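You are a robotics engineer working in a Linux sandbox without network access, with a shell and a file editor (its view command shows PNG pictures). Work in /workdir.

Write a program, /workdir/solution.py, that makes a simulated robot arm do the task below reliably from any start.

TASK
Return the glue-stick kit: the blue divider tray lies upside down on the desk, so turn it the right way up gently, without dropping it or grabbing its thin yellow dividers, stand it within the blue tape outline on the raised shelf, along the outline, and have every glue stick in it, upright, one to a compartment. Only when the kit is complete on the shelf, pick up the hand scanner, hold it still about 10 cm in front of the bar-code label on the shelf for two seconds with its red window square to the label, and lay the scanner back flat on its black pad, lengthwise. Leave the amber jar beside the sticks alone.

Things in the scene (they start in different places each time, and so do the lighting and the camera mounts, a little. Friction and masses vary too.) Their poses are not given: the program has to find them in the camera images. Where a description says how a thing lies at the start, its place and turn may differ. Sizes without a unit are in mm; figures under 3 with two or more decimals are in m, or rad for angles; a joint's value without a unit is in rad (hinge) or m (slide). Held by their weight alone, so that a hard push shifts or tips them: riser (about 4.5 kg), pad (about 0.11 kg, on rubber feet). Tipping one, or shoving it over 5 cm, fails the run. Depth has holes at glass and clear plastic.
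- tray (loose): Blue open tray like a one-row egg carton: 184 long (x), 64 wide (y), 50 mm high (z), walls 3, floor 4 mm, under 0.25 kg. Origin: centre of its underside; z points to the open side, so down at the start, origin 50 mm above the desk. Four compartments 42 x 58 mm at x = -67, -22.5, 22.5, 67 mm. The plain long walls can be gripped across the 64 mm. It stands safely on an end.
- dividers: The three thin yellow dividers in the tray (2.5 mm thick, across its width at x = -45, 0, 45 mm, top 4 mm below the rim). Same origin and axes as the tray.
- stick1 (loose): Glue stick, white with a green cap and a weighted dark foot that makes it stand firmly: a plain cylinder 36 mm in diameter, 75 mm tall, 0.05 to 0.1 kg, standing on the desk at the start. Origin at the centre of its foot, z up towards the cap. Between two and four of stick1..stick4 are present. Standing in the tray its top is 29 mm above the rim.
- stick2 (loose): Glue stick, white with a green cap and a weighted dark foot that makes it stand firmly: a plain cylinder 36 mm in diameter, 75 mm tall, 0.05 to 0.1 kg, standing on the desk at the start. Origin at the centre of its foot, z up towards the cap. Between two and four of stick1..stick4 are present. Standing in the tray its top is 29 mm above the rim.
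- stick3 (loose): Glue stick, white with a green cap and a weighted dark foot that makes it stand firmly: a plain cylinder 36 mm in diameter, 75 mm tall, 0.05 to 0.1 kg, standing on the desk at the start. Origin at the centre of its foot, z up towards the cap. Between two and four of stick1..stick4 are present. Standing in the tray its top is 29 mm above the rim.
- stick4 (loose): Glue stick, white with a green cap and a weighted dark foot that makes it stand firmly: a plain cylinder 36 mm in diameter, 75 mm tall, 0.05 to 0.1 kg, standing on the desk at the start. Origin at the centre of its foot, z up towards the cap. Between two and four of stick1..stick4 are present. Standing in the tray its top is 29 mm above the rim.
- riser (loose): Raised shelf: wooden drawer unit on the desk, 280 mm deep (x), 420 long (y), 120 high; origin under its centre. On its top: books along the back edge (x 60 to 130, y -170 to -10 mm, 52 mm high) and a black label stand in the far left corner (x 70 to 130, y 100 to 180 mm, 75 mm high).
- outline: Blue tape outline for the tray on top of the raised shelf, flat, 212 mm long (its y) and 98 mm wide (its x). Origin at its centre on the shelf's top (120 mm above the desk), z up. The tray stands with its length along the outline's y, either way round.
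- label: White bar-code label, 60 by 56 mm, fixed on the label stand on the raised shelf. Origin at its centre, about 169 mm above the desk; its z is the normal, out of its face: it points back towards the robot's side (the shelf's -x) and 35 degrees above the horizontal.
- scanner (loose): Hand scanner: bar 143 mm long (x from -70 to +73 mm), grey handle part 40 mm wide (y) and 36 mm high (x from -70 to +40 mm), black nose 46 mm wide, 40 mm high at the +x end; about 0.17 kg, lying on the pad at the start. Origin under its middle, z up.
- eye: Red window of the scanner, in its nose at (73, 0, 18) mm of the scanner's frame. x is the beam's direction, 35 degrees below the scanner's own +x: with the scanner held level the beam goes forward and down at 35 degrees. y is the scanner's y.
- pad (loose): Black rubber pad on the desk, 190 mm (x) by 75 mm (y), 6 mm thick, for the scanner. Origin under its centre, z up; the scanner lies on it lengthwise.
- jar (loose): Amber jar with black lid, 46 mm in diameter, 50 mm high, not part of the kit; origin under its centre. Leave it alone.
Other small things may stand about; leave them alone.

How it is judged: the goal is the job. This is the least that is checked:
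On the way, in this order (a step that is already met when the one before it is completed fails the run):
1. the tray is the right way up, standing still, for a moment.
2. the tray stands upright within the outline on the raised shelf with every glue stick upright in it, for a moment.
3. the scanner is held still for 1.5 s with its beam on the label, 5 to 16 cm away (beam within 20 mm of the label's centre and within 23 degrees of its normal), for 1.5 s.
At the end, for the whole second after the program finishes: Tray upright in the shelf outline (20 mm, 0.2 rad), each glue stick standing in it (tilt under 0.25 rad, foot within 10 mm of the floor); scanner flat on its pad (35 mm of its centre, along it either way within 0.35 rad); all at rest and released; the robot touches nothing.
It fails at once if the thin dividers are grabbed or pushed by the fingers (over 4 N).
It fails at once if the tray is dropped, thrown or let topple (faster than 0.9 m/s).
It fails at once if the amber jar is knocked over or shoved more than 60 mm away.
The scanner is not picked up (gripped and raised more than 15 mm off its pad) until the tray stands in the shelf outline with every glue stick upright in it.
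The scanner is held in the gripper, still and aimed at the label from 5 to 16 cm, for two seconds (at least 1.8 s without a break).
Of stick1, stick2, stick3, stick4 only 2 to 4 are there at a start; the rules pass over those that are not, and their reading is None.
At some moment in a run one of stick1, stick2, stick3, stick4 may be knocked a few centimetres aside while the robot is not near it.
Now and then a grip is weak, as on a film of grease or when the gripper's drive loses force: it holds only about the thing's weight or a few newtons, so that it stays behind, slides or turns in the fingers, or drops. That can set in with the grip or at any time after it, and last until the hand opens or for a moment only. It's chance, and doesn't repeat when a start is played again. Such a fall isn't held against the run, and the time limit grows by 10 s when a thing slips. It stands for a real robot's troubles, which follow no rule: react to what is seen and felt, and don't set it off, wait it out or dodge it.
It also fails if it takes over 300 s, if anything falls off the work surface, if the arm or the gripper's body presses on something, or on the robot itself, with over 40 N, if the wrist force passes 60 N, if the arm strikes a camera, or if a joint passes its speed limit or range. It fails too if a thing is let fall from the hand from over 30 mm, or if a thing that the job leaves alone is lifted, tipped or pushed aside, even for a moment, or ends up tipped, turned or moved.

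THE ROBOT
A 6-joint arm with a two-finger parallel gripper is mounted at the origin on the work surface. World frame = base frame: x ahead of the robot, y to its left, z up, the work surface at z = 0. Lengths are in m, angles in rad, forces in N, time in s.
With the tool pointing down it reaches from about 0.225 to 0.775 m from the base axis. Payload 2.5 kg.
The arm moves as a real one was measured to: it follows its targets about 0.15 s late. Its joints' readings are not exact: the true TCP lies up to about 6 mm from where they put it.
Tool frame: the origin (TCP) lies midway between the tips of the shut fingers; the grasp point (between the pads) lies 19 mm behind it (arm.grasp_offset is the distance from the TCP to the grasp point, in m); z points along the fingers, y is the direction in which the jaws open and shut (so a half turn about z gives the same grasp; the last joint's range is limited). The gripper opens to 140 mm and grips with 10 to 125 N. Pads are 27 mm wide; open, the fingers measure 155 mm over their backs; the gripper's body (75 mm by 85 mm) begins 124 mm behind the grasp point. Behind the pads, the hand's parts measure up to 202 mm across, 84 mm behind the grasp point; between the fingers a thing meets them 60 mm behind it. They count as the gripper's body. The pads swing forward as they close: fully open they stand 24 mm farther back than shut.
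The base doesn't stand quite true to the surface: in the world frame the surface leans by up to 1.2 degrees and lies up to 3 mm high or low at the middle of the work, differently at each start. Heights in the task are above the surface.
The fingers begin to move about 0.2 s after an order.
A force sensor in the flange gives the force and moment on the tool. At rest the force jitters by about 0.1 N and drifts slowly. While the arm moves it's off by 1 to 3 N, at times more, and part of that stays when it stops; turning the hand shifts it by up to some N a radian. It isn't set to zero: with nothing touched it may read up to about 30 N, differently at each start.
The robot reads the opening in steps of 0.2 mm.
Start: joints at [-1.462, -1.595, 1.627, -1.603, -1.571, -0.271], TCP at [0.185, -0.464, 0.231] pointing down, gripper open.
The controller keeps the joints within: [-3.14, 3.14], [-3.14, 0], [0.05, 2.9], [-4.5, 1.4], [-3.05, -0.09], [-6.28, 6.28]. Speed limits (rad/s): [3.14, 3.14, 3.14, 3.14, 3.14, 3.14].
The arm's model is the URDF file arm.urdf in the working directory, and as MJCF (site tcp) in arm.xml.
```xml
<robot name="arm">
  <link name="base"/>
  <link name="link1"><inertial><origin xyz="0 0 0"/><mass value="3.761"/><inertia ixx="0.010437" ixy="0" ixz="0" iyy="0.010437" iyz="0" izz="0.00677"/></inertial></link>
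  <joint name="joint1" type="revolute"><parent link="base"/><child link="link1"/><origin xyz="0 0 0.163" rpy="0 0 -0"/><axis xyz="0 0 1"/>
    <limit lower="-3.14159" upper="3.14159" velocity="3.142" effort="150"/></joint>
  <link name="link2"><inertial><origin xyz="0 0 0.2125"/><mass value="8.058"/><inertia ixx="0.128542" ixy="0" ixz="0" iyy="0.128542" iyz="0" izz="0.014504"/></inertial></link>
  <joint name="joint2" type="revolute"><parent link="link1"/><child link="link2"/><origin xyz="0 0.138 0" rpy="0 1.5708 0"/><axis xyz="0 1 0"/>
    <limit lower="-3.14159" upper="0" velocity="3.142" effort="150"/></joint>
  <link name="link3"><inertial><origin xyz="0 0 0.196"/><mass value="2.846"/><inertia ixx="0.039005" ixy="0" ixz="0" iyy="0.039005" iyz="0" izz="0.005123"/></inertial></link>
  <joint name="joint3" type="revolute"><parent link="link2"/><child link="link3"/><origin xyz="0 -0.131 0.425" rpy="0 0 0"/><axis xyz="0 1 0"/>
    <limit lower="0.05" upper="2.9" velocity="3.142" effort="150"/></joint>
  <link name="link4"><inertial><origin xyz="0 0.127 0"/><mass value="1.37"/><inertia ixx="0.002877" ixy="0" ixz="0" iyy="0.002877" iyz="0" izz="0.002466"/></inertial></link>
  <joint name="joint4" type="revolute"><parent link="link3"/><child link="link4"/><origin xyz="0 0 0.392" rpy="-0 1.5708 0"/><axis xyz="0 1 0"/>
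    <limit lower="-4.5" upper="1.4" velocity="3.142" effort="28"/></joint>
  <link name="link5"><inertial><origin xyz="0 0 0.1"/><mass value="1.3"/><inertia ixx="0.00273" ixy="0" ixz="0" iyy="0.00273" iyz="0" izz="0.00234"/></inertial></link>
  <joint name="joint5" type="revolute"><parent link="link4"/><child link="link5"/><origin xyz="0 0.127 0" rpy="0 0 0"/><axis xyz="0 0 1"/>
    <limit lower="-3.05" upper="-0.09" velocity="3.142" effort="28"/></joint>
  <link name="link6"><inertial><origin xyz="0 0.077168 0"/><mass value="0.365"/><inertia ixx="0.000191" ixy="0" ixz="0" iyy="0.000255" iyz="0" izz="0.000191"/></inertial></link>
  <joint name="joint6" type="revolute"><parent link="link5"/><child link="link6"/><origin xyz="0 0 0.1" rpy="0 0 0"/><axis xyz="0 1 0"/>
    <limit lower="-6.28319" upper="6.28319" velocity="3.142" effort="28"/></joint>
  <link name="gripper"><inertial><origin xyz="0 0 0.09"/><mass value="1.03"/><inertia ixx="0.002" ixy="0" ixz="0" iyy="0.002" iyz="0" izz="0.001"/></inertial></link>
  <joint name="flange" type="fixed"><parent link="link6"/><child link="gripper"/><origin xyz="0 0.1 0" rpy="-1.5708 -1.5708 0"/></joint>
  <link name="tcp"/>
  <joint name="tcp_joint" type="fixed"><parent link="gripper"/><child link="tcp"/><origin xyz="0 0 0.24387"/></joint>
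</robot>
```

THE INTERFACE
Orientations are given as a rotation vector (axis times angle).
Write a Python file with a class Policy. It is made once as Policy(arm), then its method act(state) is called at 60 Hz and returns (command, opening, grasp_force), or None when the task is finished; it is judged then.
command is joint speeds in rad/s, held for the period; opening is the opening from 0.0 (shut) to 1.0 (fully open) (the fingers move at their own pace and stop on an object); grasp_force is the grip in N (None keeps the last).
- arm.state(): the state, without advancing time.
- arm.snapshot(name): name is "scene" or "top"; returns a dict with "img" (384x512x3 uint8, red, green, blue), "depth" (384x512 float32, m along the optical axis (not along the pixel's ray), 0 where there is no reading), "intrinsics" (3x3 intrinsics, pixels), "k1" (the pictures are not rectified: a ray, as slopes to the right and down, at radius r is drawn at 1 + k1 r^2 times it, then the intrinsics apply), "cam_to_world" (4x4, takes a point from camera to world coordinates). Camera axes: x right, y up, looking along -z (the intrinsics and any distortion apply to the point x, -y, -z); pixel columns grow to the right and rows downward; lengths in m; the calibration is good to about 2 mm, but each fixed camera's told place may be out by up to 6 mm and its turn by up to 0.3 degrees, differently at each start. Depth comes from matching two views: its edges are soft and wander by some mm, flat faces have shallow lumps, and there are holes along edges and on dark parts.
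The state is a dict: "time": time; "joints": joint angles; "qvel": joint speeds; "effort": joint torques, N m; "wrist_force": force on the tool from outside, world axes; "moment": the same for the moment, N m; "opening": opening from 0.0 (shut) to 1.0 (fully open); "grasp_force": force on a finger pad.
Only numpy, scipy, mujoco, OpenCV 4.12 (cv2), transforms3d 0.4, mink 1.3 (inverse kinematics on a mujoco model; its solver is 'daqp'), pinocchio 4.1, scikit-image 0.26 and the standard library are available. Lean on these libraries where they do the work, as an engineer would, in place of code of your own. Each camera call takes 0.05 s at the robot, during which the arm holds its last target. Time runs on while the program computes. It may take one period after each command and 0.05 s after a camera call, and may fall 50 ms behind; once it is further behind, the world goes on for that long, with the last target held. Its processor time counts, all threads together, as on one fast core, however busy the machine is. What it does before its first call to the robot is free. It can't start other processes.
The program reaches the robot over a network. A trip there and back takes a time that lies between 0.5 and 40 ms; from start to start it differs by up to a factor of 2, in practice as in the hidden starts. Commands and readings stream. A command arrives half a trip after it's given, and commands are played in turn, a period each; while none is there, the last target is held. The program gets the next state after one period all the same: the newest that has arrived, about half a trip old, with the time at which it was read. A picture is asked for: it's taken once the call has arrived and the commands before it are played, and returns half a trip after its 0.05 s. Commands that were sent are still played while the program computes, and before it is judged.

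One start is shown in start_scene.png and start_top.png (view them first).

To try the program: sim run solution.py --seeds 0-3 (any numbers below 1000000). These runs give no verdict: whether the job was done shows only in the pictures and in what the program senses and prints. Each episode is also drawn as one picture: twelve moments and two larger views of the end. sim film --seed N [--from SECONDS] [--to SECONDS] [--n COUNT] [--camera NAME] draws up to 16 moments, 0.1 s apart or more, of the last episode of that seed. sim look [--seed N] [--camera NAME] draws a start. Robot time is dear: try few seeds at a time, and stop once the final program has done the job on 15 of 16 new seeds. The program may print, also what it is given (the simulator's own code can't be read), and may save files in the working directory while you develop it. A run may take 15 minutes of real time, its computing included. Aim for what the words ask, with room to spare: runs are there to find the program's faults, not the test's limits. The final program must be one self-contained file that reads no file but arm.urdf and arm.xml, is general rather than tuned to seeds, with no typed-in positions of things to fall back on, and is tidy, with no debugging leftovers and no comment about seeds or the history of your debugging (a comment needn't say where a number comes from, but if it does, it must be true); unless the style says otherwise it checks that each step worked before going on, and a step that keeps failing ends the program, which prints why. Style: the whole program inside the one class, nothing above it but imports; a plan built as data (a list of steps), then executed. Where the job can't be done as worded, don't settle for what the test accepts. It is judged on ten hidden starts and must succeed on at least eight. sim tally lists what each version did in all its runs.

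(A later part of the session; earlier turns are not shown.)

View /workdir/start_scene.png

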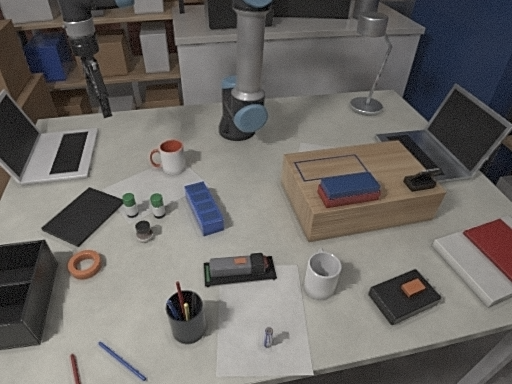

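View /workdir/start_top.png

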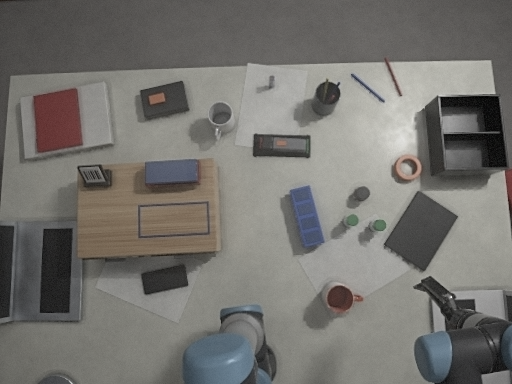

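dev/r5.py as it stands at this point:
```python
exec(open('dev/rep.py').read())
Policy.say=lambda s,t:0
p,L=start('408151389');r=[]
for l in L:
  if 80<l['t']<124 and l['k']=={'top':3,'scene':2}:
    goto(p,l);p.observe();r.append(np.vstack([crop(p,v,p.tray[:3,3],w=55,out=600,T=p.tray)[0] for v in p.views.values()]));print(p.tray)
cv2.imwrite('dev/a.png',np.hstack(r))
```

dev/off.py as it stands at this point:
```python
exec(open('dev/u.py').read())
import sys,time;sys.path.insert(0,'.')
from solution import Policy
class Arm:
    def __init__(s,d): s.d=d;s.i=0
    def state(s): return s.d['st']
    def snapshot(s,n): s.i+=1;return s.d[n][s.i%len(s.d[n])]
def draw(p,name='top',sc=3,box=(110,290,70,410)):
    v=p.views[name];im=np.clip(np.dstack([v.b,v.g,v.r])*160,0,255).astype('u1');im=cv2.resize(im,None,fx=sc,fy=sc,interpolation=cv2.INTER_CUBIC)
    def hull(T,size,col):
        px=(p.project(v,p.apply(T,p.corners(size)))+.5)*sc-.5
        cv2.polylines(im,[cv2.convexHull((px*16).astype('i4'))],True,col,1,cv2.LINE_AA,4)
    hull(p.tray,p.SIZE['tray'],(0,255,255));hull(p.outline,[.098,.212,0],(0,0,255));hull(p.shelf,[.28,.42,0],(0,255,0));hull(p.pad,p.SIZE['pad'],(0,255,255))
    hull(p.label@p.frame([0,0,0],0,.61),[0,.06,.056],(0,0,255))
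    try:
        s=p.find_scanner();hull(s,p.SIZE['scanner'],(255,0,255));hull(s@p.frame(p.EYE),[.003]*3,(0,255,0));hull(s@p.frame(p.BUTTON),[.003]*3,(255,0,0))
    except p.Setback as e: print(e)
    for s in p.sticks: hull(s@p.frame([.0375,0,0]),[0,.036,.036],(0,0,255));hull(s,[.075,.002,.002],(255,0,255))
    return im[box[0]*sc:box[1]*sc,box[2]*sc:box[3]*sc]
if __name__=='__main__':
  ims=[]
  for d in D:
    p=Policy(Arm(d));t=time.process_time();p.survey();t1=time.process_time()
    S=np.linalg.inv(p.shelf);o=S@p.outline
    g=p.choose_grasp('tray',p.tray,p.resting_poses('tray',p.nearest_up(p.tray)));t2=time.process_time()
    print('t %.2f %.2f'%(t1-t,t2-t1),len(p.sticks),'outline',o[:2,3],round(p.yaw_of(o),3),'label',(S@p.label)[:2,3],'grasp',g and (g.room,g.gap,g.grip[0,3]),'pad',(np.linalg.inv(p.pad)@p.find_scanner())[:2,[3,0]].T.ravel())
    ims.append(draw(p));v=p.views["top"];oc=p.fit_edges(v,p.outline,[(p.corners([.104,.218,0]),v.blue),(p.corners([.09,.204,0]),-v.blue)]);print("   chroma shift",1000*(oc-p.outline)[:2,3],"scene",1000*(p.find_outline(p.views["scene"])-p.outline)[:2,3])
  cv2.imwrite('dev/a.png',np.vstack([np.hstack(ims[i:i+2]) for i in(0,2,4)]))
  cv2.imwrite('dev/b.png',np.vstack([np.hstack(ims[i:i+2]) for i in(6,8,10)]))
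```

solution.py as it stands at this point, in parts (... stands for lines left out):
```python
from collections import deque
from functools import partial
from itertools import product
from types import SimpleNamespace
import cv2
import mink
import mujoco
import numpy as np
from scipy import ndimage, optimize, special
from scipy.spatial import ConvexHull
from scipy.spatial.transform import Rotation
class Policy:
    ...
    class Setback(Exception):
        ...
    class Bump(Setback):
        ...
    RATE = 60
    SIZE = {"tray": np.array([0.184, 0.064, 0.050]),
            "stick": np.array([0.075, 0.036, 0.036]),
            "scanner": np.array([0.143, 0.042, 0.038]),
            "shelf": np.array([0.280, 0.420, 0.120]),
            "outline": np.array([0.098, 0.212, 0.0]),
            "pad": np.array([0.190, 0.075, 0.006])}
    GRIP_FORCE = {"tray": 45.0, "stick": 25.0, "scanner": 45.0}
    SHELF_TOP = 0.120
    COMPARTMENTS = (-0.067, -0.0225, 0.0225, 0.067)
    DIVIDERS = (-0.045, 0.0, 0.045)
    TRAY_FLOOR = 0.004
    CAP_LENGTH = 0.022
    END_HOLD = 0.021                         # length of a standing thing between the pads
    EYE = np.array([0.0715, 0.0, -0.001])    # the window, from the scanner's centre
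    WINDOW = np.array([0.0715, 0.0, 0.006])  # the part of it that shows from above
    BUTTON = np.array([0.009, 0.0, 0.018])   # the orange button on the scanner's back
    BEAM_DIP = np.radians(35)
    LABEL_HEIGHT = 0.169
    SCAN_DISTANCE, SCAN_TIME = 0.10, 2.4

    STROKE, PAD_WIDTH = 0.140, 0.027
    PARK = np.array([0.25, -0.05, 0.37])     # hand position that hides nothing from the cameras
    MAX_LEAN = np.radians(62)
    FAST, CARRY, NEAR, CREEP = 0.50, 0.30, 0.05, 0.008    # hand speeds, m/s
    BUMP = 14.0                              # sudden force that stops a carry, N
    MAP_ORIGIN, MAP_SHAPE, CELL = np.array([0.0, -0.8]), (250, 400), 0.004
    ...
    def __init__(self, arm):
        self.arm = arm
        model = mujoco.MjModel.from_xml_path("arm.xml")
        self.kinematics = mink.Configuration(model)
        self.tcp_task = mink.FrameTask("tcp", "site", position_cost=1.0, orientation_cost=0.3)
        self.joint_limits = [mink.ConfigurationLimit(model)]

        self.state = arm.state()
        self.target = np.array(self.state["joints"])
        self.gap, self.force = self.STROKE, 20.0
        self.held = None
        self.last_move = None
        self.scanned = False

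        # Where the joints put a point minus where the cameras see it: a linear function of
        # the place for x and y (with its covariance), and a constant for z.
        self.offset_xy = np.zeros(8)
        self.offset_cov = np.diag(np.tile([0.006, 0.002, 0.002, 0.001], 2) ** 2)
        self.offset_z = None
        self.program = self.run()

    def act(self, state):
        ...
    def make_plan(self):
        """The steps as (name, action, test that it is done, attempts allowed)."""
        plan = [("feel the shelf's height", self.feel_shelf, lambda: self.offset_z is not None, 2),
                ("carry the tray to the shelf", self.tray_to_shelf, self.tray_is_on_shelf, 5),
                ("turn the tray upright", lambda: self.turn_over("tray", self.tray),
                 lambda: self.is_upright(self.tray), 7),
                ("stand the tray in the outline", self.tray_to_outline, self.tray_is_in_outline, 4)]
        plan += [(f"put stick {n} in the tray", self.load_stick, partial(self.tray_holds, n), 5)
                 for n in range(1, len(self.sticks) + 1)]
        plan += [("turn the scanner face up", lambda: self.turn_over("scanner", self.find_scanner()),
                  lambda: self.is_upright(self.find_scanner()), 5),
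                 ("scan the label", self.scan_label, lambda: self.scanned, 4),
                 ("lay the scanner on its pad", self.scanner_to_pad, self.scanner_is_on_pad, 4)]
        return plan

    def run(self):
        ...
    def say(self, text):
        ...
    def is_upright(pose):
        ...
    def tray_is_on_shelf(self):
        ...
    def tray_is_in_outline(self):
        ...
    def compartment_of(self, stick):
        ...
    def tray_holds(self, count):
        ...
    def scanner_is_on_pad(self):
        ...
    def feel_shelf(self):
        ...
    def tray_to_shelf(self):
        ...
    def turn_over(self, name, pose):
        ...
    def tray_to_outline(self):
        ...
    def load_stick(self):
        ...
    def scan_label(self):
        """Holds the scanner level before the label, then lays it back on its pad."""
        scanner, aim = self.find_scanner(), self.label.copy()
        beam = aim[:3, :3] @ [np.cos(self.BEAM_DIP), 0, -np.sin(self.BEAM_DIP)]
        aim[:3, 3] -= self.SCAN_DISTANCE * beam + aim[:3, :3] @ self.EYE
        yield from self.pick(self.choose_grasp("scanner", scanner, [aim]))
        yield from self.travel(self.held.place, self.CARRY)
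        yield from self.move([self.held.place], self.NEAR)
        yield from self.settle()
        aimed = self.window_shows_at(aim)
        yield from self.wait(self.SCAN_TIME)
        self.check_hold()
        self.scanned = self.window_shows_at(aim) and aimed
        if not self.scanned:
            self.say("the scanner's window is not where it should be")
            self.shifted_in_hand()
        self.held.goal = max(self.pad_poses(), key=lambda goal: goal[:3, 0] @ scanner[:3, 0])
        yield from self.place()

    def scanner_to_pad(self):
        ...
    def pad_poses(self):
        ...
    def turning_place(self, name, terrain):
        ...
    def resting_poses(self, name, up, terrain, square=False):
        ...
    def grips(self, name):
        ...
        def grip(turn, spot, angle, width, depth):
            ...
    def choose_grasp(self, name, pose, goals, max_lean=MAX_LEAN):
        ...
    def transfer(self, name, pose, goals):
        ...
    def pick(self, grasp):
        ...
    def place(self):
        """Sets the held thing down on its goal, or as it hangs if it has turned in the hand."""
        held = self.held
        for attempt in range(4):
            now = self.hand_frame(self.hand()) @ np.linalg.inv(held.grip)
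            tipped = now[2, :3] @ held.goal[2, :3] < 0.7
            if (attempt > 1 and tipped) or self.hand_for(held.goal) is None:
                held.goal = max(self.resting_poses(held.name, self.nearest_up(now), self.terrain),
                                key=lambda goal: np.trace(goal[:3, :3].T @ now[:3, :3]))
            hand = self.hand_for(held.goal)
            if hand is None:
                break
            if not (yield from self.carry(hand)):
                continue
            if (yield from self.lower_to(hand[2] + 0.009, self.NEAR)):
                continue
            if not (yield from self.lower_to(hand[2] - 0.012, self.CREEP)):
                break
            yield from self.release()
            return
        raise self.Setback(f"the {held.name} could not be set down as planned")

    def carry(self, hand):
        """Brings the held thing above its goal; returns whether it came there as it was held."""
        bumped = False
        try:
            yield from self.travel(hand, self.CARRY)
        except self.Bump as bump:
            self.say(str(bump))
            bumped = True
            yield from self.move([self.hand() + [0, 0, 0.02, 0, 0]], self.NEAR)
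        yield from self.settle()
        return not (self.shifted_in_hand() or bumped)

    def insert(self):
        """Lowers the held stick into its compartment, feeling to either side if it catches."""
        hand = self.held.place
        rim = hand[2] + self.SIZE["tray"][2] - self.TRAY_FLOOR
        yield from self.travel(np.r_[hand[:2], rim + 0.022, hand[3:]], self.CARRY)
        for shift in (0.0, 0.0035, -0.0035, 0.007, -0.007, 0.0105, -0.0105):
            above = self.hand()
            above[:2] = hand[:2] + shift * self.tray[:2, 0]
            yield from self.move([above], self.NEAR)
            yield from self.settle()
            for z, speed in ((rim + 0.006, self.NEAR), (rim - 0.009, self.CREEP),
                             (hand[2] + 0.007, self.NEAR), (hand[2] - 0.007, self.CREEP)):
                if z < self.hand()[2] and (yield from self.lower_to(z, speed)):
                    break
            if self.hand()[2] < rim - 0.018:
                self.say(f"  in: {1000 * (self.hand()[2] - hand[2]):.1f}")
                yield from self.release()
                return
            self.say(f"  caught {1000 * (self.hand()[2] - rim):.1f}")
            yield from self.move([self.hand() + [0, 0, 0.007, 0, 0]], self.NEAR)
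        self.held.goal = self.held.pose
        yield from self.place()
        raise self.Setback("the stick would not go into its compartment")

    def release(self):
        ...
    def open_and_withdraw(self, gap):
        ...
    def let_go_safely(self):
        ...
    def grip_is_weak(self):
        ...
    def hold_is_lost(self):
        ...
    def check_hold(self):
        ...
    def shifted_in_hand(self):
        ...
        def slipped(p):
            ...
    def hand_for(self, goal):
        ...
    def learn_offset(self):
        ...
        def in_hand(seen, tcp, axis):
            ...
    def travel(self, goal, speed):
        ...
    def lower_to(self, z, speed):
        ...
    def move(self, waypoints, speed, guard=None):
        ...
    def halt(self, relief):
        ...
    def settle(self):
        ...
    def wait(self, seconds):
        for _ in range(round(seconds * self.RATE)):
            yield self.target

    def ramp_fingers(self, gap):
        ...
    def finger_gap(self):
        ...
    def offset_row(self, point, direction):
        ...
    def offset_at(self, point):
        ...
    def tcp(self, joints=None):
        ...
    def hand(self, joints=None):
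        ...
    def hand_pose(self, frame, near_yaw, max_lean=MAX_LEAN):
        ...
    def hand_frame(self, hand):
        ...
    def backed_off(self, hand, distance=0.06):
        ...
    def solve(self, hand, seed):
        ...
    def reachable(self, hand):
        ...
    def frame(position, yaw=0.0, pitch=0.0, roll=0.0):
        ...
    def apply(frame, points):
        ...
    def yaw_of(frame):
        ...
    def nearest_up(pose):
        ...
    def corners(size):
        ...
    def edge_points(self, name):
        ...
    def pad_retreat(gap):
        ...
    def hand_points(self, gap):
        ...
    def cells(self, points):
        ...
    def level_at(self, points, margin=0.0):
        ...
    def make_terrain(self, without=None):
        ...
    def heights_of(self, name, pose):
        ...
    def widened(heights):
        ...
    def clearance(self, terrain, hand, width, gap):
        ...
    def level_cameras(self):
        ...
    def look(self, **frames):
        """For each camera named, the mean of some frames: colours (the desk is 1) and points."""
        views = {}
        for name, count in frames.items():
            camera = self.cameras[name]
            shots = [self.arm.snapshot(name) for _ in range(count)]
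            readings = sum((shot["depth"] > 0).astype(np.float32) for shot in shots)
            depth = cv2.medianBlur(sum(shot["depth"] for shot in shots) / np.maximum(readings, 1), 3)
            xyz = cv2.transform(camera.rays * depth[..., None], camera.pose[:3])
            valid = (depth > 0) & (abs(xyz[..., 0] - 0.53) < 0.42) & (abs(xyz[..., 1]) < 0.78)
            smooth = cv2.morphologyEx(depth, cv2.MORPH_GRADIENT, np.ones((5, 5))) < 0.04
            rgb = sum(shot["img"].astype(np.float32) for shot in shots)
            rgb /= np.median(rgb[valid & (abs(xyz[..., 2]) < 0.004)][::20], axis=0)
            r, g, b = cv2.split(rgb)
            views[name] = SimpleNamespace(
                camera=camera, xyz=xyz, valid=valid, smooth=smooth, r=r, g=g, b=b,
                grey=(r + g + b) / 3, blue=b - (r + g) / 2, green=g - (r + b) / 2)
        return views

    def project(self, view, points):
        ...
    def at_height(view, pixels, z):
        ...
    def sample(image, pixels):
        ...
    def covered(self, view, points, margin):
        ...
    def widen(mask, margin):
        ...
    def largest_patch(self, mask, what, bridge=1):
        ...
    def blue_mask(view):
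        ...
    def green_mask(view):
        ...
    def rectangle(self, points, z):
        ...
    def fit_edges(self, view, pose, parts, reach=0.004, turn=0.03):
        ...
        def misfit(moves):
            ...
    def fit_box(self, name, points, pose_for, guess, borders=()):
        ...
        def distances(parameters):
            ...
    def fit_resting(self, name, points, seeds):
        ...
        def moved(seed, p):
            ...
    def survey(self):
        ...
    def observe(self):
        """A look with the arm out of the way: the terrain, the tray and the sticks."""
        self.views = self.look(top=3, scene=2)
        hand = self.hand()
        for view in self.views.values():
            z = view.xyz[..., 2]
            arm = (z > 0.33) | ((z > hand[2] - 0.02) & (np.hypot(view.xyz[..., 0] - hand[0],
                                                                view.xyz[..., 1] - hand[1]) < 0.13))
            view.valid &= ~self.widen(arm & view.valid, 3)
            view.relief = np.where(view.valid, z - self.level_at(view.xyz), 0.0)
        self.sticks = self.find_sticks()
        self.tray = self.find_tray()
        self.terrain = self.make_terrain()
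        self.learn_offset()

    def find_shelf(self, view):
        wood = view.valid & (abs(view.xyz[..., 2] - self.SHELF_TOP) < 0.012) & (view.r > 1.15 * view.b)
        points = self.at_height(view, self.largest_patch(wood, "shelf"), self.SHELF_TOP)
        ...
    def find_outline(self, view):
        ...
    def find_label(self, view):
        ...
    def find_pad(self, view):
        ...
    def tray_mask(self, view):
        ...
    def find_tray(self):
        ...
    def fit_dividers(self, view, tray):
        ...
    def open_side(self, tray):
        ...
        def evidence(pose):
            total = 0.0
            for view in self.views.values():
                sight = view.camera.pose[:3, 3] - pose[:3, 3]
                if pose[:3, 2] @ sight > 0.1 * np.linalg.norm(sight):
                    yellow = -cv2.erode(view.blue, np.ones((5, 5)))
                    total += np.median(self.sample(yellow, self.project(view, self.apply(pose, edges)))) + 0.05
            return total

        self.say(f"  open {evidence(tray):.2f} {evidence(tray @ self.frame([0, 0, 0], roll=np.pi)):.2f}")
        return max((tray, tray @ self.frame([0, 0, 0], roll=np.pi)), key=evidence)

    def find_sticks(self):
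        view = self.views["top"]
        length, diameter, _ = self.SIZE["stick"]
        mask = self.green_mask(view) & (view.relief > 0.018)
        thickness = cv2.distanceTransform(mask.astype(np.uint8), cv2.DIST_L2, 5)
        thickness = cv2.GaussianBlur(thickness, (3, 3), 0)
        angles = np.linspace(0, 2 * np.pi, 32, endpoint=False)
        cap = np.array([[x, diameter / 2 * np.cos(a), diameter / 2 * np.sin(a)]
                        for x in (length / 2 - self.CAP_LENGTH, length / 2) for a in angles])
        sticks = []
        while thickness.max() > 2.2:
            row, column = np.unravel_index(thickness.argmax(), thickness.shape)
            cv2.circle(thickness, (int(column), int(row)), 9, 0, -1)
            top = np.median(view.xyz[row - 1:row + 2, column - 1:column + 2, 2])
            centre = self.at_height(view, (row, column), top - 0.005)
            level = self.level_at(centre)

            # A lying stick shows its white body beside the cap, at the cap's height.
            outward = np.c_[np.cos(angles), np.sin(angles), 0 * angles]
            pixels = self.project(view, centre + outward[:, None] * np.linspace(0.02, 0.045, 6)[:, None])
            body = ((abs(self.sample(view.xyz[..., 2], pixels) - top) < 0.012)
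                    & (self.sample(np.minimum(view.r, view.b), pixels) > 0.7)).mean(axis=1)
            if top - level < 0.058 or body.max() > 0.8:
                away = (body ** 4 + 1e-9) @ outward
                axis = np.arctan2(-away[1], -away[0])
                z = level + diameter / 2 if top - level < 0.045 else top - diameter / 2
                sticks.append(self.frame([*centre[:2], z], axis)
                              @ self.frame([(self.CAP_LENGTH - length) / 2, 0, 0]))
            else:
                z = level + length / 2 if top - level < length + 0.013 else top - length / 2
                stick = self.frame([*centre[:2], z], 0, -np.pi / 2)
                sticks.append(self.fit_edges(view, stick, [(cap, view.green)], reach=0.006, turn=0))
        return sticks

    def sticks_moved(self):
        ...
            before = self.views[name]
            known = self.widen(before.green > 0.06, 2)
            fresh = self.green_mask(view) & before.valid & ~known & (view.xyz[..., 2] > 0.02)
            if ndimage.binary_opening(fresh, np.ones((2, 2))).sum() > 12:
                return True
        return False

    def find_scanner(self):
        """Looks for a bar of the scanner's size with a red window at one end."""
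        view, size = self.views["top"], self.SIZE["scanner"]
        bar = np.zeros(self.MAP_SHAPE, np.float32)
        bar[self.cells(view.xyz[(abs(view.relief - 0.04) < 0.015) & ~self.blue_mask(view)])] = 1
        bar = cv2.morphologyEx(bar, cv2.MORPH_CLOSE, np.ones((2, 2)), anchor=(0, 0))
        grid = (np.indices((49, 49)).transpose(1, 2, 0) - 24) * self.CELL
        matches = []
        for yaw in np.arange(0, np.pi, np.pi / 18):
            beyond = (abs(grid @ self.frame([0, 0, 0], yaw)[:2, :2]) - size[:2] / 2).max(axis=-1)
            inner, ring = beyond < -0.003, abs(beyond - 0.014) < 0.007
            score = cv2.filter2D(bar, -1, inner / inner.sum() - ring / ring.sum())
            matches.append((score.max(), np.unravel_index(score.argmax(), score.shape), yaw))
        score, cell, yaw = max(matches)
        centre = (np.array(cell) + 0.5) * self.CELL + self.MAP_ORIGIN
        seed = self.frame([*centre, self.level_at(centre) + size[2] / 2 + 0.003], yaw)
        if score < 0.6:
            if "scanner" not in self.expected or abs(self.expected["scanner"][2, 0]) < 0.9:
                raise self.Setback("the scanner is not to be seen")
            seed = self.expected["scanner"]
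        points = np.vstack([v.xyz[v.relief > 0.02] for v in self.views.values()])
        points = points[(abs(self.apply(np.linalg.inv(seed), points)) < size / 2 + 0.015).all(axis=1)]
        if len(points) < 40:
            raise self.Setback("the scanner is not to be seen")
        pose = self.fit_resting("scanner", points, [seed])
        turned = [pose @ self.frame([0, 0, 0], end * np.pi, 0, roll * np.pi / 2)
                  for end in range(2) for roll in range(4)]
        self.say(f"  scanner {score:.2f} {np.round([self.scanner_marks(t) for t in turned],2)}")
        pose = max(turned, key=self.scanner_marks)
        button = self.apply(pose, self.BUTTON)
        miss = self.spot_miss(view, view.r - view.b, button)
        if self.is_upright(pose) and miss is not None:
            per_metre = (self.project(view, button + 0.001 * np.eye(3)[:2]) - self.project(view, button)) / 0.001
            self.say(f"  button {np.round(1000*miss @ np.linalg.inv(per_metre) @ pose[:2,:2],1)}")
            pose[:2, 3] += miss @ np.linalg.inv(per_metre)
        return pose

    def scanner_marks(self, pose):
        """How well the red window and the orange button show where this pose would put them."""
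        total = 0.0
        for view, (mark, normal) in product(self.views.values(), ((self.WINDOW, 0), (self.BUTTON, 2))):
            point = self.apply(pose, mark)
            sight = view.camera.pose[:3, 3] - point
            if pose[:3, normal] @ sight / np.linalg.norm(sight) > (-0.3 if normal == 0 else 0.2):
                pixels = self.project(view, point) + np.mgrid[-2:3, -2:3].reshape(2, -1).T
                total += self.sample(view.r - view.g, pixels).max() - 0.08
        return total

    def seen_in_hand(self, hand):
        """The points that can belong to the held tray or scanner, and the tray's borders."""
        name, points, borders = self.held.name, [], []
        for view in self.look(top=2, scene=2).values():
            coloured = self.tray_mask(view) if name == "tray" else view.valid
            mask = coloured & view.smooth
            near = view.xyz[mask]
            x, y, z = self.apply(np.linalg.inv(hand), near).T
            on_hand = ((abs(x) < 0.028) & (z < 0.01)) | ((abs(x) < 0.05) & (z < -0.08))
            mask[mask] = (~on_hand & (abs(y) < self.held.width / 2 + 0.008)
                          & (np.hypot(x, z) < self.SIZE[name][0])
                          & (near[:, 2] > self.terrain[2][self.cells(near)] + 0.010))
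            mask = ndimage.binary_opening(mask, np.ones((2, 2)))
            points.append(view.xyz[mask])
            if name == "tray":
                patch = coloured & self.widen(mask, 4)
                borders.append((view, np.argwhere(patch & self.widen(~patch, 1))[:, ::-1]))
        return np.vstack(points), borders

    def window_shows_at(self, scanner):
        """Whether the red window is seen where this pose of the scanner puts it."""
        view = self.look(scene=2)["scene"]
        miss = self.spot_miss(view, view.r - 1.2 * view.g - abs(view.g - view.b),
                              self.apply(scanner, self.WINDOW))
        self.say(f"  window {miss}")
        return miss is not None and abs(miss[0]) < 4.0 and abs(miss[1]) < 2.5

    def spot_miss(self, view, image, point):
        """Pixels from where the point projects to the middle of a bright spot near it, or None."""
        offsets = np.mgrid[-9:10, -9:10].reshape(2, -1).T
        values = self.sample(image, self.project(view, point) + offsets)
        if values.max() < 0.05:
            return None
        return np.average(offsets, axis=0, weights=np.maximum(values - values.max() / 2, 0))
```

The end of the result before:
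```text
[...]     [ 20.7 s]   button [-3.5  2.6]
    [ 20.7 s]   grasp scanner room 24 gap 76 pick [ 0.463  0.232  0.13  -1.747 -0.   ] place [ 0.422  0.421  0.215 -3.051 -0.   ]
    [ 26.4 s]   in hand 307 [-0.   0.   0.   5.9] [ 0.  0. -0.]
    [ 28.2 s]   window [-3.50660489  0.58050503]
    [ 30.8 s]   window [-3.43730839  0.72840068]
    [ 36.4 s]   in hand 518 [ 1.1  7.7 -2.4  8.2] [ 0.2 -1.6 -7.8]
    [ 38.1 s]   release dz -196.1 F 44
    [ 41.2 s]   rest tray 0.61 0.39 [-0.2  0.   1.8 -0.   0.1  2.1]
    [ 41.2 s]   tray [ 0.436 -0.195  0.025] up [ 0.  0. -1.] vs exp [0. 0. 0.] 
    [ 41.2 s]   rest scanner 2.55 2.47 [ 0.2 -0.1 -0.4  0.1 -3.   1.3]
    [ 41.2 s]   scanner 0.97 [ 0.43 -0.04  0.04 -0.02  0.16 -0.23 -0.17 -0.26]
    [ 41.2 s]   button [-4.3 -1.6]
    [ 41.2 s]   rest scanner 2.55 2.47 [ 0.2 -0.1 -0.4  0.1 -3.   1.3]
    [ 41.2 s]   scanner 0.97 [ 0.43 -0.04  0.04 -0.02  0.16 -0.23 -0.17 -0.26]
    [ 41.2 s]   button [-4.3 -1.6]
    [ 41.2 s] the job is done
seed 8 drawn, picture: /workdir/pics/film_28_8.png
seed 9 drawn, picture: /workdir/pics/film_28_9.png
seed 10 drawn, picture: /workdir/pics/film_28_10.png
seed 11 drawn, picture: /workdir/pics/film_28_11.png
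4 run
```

```bash
cd /workdir; python3 - <<'E'
exec(open('dev/ed.py').read())
rep("""        seed = self.frame([*centre, self.level_at(centre) + size[2] / 2 + 0.003], yaw)
""","""        level = self.level_at(centre)
        if self.pad is None or np.linalg.norm(centre - self.pad[:2, 3]) < 0.04:
            level += self.SIZE["pad"][2]
        seed = self.frame([*centre, level + size[2] / 2], yaw)
""")
rep("        self.scanned = False\n","        self.pad = None\n        self.scanned = False\n")
rep("WINDOW = np.array([0.0715, 0.0, 0.006])","WINDOW = np.array([0.0715, 0.0, 0.003])")
rep("grey=(r + g + b) / 3, blue=b - (r + g) / 2, green=g - (r + b) / 2)","""grey=(r + g + b) / 3, blue=b - (r + g) / 2, green=g - (r + b) / 2,
                red=r - 1.2 * g - abs(g - b), orange=r - 1.3 * g)""")
rep("""view, view.r - 1.2 * view.g - abs(view.g - view.b),
                              self.apply(scanner, self.WINDOW))""","view, view.red, self.apply(scanner, self.WINDOW))")
rep("self.spot_miss(view, view.r - view.b, button)","self.spot_miss(view, view.orange, button)")
between("        for view, (mark, normal) in product","    def seen_in_hand",'''        for view in self.views.values():
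            for mark, image, axis, least in ((self.WINDOW, view.red, 0, -0.3),
                                             (self.BUTTON, view.orange, 2, 0.2)):
                point = self.apply(pose, mark)
                sight = view.camera.pose[:3, 3] - point
                if pose[:3, axis] @ sight > least * np.linalg.norm(sight):
                    pixels = self.project(view, point) + np.mgrid[-2:3, -2:3].reshape(2, -1).T
                    total += max(self.sample(image, pixels).max(), 0.0) - 0.01
                    if self.dbg:print(axis,self.sample(image, pixels).max().round(2),end=' | ')
        if self.dbg:print()
        return total

    dbg=0
''')
save()
E
cat > dev/r12.py <<'E'
exec(open('dev/rep.py').read())
Policy.say=lambda s,t:print(t) if 'scanner' in t or 'button' in t else 0
r=[]
for a in sys.argv[1:]:
  id,t=a.split(':');p,L=start(id);l=min([l for l in L if l['k']=={'top':3,'scene':2}],key=lambda l:abs(l['t']-float(t)));goto(p,l);p.observe();print(a)
  sc=p.find_scanner();p.dbg=1;p.scanner_marks(sc);p.scanner_marks(sc@p.frame([0,0,0],np.pi))
  r.append(np.vstack([crop(p,v,sc[:3,3],w=40,out=380,T=sc,name='scanner')[0] for v in p.views.values()]))
cv2.imwrite('dev/a.png',np.hstack(r))
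E
python3 dev/r12.py 672802795:22 672802795:38 672802795:56 672515258:20 672495245:23 | grep -v -e '^  rest'
```

View /workdir/dev/a.png

```text
  scanner 1.00 [ 0.06 -0.    0.    0.   -0.04 -0.03 -0.02 -0.03]
672802795:22
  scanner 0.98 [-0.03 -0.02 -0.01 -0.02  0.14  0.15  0.16  0.15]
0 -0.01 | 0 0.18 | 
0 -0.05 | 
  scanner 1.00 [ 0.06 -0.    0.    0.   -0.04 -0.03 -0.02 -0.03]
672802795:38
  scanner 0.88 [-0.02 -0.01  0.    0.    0.36  0.37  0.37  0.36]
0 0.15 | 0 0.24 | 

  scanner 1.00 [ 0.06 -0.    0.    0.   -0.04 -0.03 -0.02 -0.03]
672802795:56
  scanner 0.69 [ 0.15 -0.02 -0.01  0.06  0.01 -0.03 -0.02 -0.03]
  button [13.5 12.8]
0 -0.08 | 2 0.09 | 2 0.15 | 
0 -0.08 | 2 0.09 | 0 -0.07 | 2 0.14 | 
  scanner 0.99 [ 0.2   0.04  0.06  0.04  0.06 -0.03 -0.02 -0.03]
  button [-3.4 -1. ]
672515258:20
  scanner 0.95 [ 0.09 -0.01  0.    0.    0.04 -0.02 -0.02 -0.03]
  button [-4.1 -3. ]
2 0.08 | 2 0.04 | 
0 -0.08 | 2 -0.01 | 0 -0.06 | 2 -0.01 | 
  scanner 1.00 [ 0.22  0.07  0.08  0.07 -0.02 -0.03 -0.02 -0.03]
  button [-2.8 -0.2]
672495245:23
  scanner 0.94 [ 0.25  0.12  0.14  0.14 -0.01 -0.01 -0.01 -0.03]
  button [-0.7 -0.1]
0 0.04 | 2 0.07 | 0 0.11 | 2 0.05 | 
0 -0.08 | 2 -0.01 | 2 0.01 |
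```

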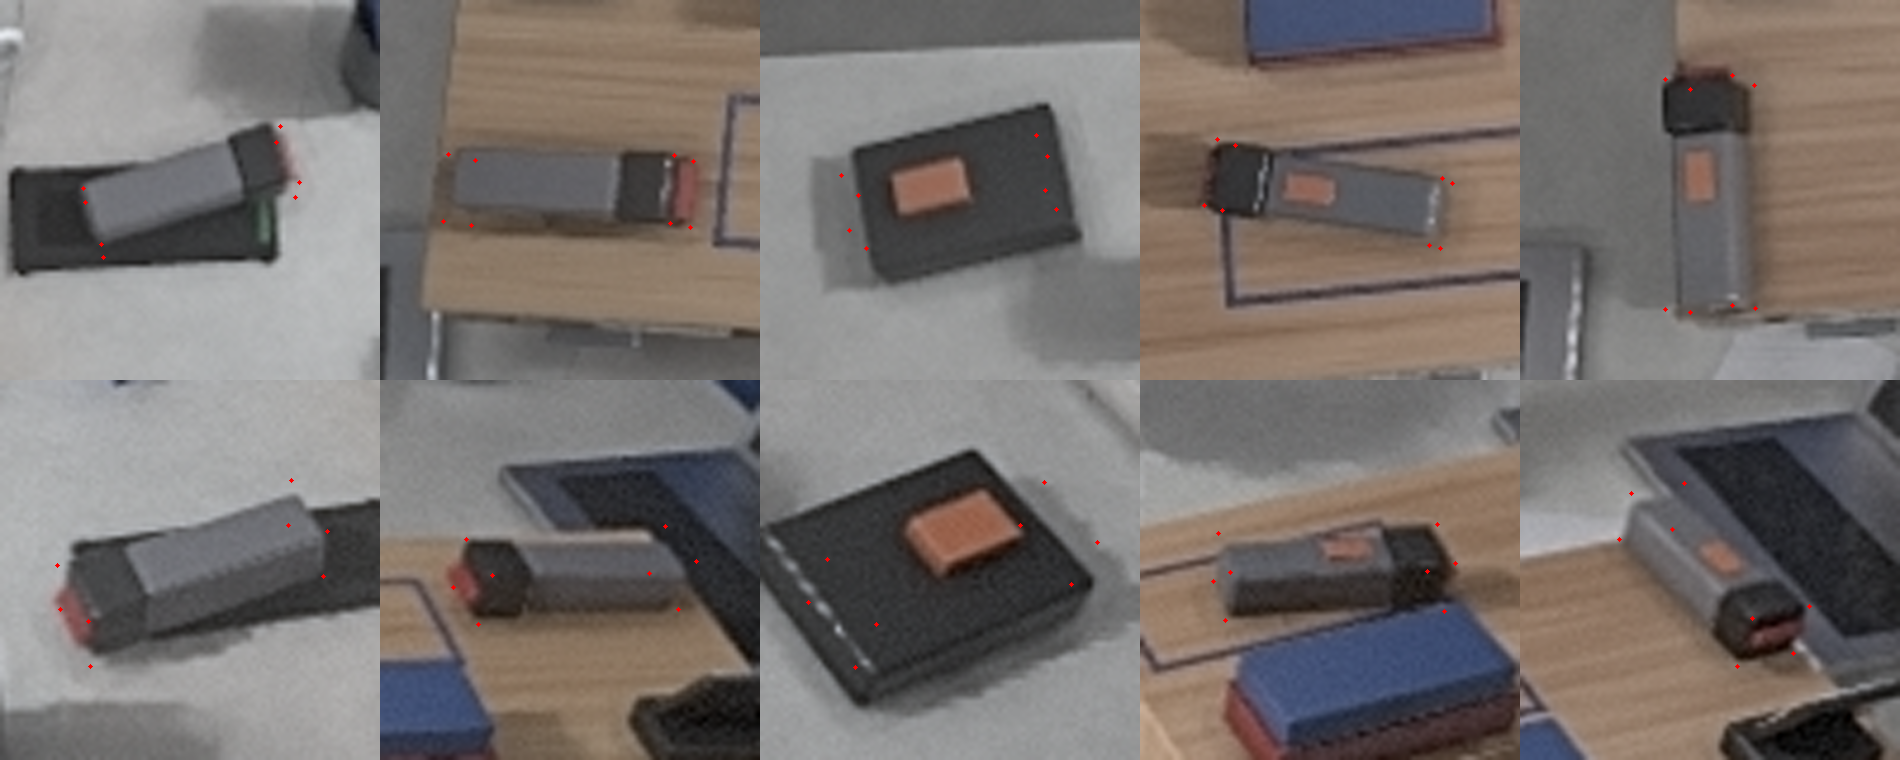

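```bash
cd /workdir; python3 - <<'E'
exec(open('dev/ed.py').read())
between("    def find_scanner","    def seen_in_hand",'''    def find_scanner(self):
        """The scanner's pose: a bar of its size, with its marks telling the ends and sides."""
        view, size = self.views["top"], self.SIZE["scanner"]
        points = np.vstack([v.xyz[v.relief > 0.02] for v in self.views.values()])

        def points_near(pose):
            local = self.apply(np.linalg.inv(pose), points)
            return points[(abs(local) < size / 2 + 0.015).all(axis=1)]

        seed = self.expected.get("scanner")
        standing = (seed is not None and abs(seed[2, 0]) > 0.9
                    and (points_near(seed)[:, 2] > seed[2, 3]).sum() > 40)
        if not standing:
            seed = self.find_bar(view, size)
        pose = self.fit_resting("scanner", points_near(seed), [seed])
        turned = [pose @ self.frame([0, 0, 0], yaw, 0, roll * np.pi / 2)
                  for yaw in ((0,) if standing else (0, np.pi)) for roll in range(4)]
        self.say(f"  scanner {np.round([self.scanner_marks(t) for t in turned],2)}")
        pose = max(turned, key=self.scanner_marks)
        button = self.apply(pose, self.BUTTON)
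        miss = self.spot_miss(view, view.orange, button)
        if self.is_upright(pose) and miss is not None:
            per_mm = self.project(view, button + 0.001 * np.eye(3)[:2]) - self.project(view, button)
            self.say(f"  button {np.round(miss @ np.linalg.inv(per_mm) @ pose[:2,:2],1)}")
            pose[:2, 3] += 0.001 * miss @ np.linalg.inv(per_mm)
        return pose

    def find_bar(self, view, size):
        """The best match for a bar of this size lying by itself on the desk or the shelf."""
        raised = (abs(view.relief - size[2]) < 0.017) & ~self.blue_mask(view)
        bar = np.zeros(self.MAP_SHAPE, np.float32)
        bar[self.cells(view.xyz[raised])] = 1
        grid = (np.indices((49, 49)).transpose(1, 2, 0) - 24) * self.CELL
        matches = []
        for yaw in np.arange(0, np.pi, np.pi / 18):
            beyond = (abs(grid @ self.frame([0, 0, 0], yaw)[:2, :2]) - size[:2] / 2).max(axis=-1)
            inner, ring = beyond < -0.003, abs(beyond - 0.014) < 0.007
            score = cv2.filter2D(bar, -1, inner / inner.sum() - 1.5 * ring / ring.sum())
            matches.append((score.max(), np.unravel_index(score.argmax(), score.shape), yaw))
        score, cell, yaw = max(matches)
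        self.say(f"  scanner bar {score:.2f}")
        if score < 0.7:
            raise self.Setback("the scanner is not to be seen")
        centre = (np.array(cell) + 0.5) * self.CELL + self.MAP_ORIGIN
        level = self.level_at(centre)
        if self.pad is None or np.linalg.norm(centre - self.pad[:2, 3]) < 0.04:
            level += self.SIZE["pad"][2]
        return self.frame([*centre, level + size[2] / 2], yaw)

    def scanner_marks(self, pose):
        """How well the black nose and the orange button show where this pose puts them."""
        top = self.views["top"]
        ends = self.apply(pose, [[-0.052, 0, 0], [0.052, 0, 0]]) + [0, 0, self.BUTTON[2]]
        tail, nose = self.sample(cv2.blur(top.grey, (3, 3)), self.project(top, ends))
        total = (tail - nose) / (tail + nose)
        button = self.apply(pose, self.BUTTON)
        for view in self.views.values():
            sight = view.camera.pose[:3, 3] - button
            if pose[:3, 2] @ sight > 0.2 * np.linalg.norm(sight):
                pixels = self.project(view, button) + np.mgrid[-1:2, -1:2].reshape(2, -1).T
                total += self.sample(view.r - view.g, pixels).max() - 0.06
        return total

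''')
rep("orange=r - 1.3 * g","orange=r - 1.25 * g");rep("if values.max() < 0.05:","if values.max() < 0.03:")
rep("lambda: self.is_upright(self.find_scanner()), 5)","lambda: self.is_upright(self.find_scanner()), 6)")
between("        yield from self.travel(self.held.place, self.CARRY)\n","        self.held.goal = max(self.pad_poses()",'''        if (yield from self.carry(self.held.place)):
            yield from self.move([self.held.place], self.NEAR)
            yield from self.settle()
            aimed = self.window_shows_at(aim)
            yield from self.wait(self.SCAN_TIME)
            self.scanned = self.window_shows_at(aim) and aimed
        if not self.scanned:
            self.say("the scanner was not seen to stay on the label")
            self.shifted_in_hand()
''')
between("    def carry(self","    def insert",'''    def carry(self, hand):
        """Brings the held thing above its goal; returns False if it ran into something."""
        try:
            yield from self.travel(hand, self.CARRY)
        except self.Bump as bump:
            self.say(str(bump))
            yield from self.move([self.hand() + [0, 0, 0.03, 0, 0]], self.NEAR)
            return False
        return True

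''')
between("            if not (yield from self.carry(hand)):\n                continue\n            if (yield from self.lower_to(hand[2] + 0.009","        raise self.Setback(f\"the {held.name} could not be set",'''            arrived = yield from self.carry(hand)
            yield from self.settle()
            if self.shifted_in_hand() or not arrived:
                continue
            if not ((yield from self.lower_to(hand[2] + 0.009, self.NEAR))
                    or (yield from self.lower_to(hand[2] - 0.015, self.CREEP))):
                break
            if self.halt_height < hand[2] + 0.015:
                yield from self.release()
                return
''')
rep("""        yield from self.travel(np.r_[hand[:2], rim + 0.022, hand[3:]], self.CARRY)
""","""        above = np.r_[hand[:2], rim + 0.022, hand[3:]]
        if not (yield from self.carry(above)):
            yield from self.travel(above, self.CARRY)
""")
rep("""        for _ in range(round(seconds * self.RATE)):
            yield self.target
""","""        for _ in range(round(seconds * self.RATE)):
            yield self.target
            self.check_hold()
""")
save()
E
sed -i 's/p.dbg=1;.*//' dev/r12.py; python3 dev/r12.py 672802795:22 672802795:38 672802795:56 672515258:20 672495245:23 | grep -v -e '^  rest'
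sed -i 's/p.nearest_up(p.tray)))/p.nearest_up(p.tray),p.terrain))/' dev/off.py; python3 dev/off.py | grep -e '   scanner' -e button | cut -c10- | awk '!a[$0]++' | paste - - -
```

```bash
cd /workdir; python3 dev/r12.py 672802795:22 672802795:38 672802795:56 672515258:20 672495245:23 >/dev/null
```

View /workdir/dev/a.png

```text
  scanner bar 0.95
  scanner [ 0.6   0.17  0.23  0.17 -0.02 -0.28 -0.23 -0.28]
  button [-1.4 -3.3]
672802795:22
  scanner bar 0.95
  scanner [-0.4  -0.32 -0.26 -0.33  0.13  0.2   0.26  0.21]
  scanner bar 0.95
  scanner [ 0.6   0.17  0.23  0.17 -0.02 -0.28 -0.23 -0.28]
  button [-1.4 -3.3]
672802795:38
  scanner bar 0.95
  scanner [-0.32 -0.26 -0.23 -0.23  0.14  0.23  0.23  0.2 ]
  scanner bar 0.95
  scanner [ 0.6   0.17  0.23  0.17 -0.02 -0.28 -0.23 -0.28]
  button [-1.4 -3.3]
672802795:56
  scanner [0.23 0.45 0.3  0.3 ]
  scanner bar 0.95
  scanner [ 0.69  0.2   0.26  0.21  0.06 -0.31 -0.26 -0.32]
  button [-3.7 -0.7]
672515258:20
  scanner bar 0.96
  scanner [ 0.61  0.24  0.26  0.26 -0.02 -0.26 -0.26 -0.28]
  button [-3.4 -2.7]
  scanner bar 0.92
  scanner [ 0.79  0.26  0.32  0.28 -0.03 -0.37 -0.32 -0.37]
  button [-3.5 -0.2]
672495245:23
  scanner bar 0.87
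  scanner [ 0.7   0.27  0.32  0.32 -0.16 -0.32 -0.32 -0.37]
  button [ 0.3 -0.2]
   scanner bar 0.94	   scanner [ 0.74  0.24  0.3   0.26  0.1  -0.34 -0.3  -0.36]	   button [-7.6 -0.4]
   scanner bar 0.92	   scanner [ 0.67  0.21  0.28  0.23 -0.08 -0.34 -0.28 -0.34]	   button [-2.2 -1.1]
   scanner bar 0.93	   scanner [ 0.7   0.23  0.29  0.24  0.03 -0.34 -0.29 -0.35]	   button [-3.7 -0.1]
   scanner bar 0.98	   scanner [ 0.59  0.19  0.26  0.21 -0.14 -0.26 -0.26 -0.32]	   button [1.3 1.7]
   scanner [ 0.7   0.22  0.28  0.25 -0.05 -0.34 -0.28 -0.34]	   button [-2.6  1.1]	   scanner bar 0.96
   scanner [ 0.57  0.15  0.22  0.17 -0.06 -0.28 -0.22 -0.3 ]	   button [-1.6 -1. ]	   scanner [ 0.65  0.18  0.24  0.19 -0.   -0.3  -0.24 -0.31]
   button [-2.3 -0. ]	   scanner [ 0.67  0.22  0.29  0.23  0.02 -0.35 -0.29 -0.36]	   button [-4.7 -2.1]
   scanner [ 0.68  0.25  0.32  0.26 -0.18 -0.38 -0.32 -0.38]	   button [ 0.5 -1. ]	   scanner [ 0.79  0.26  0.32  0.28 -0.09 -0.38 -0.32 -0.37]
   button [-2.1 -0.5]	   scanner bar 0.90	   scanner [ 0.59  0.17  0.22  0.17  0.05 -0.27 -0.22 -0.27]
   button [-3.2 -2.9]	   scanner [ 0.69  0.2   0.26  0.2   0.02 -0.32 -0.26 -0.32]	   button [-3.  -1.7]
```

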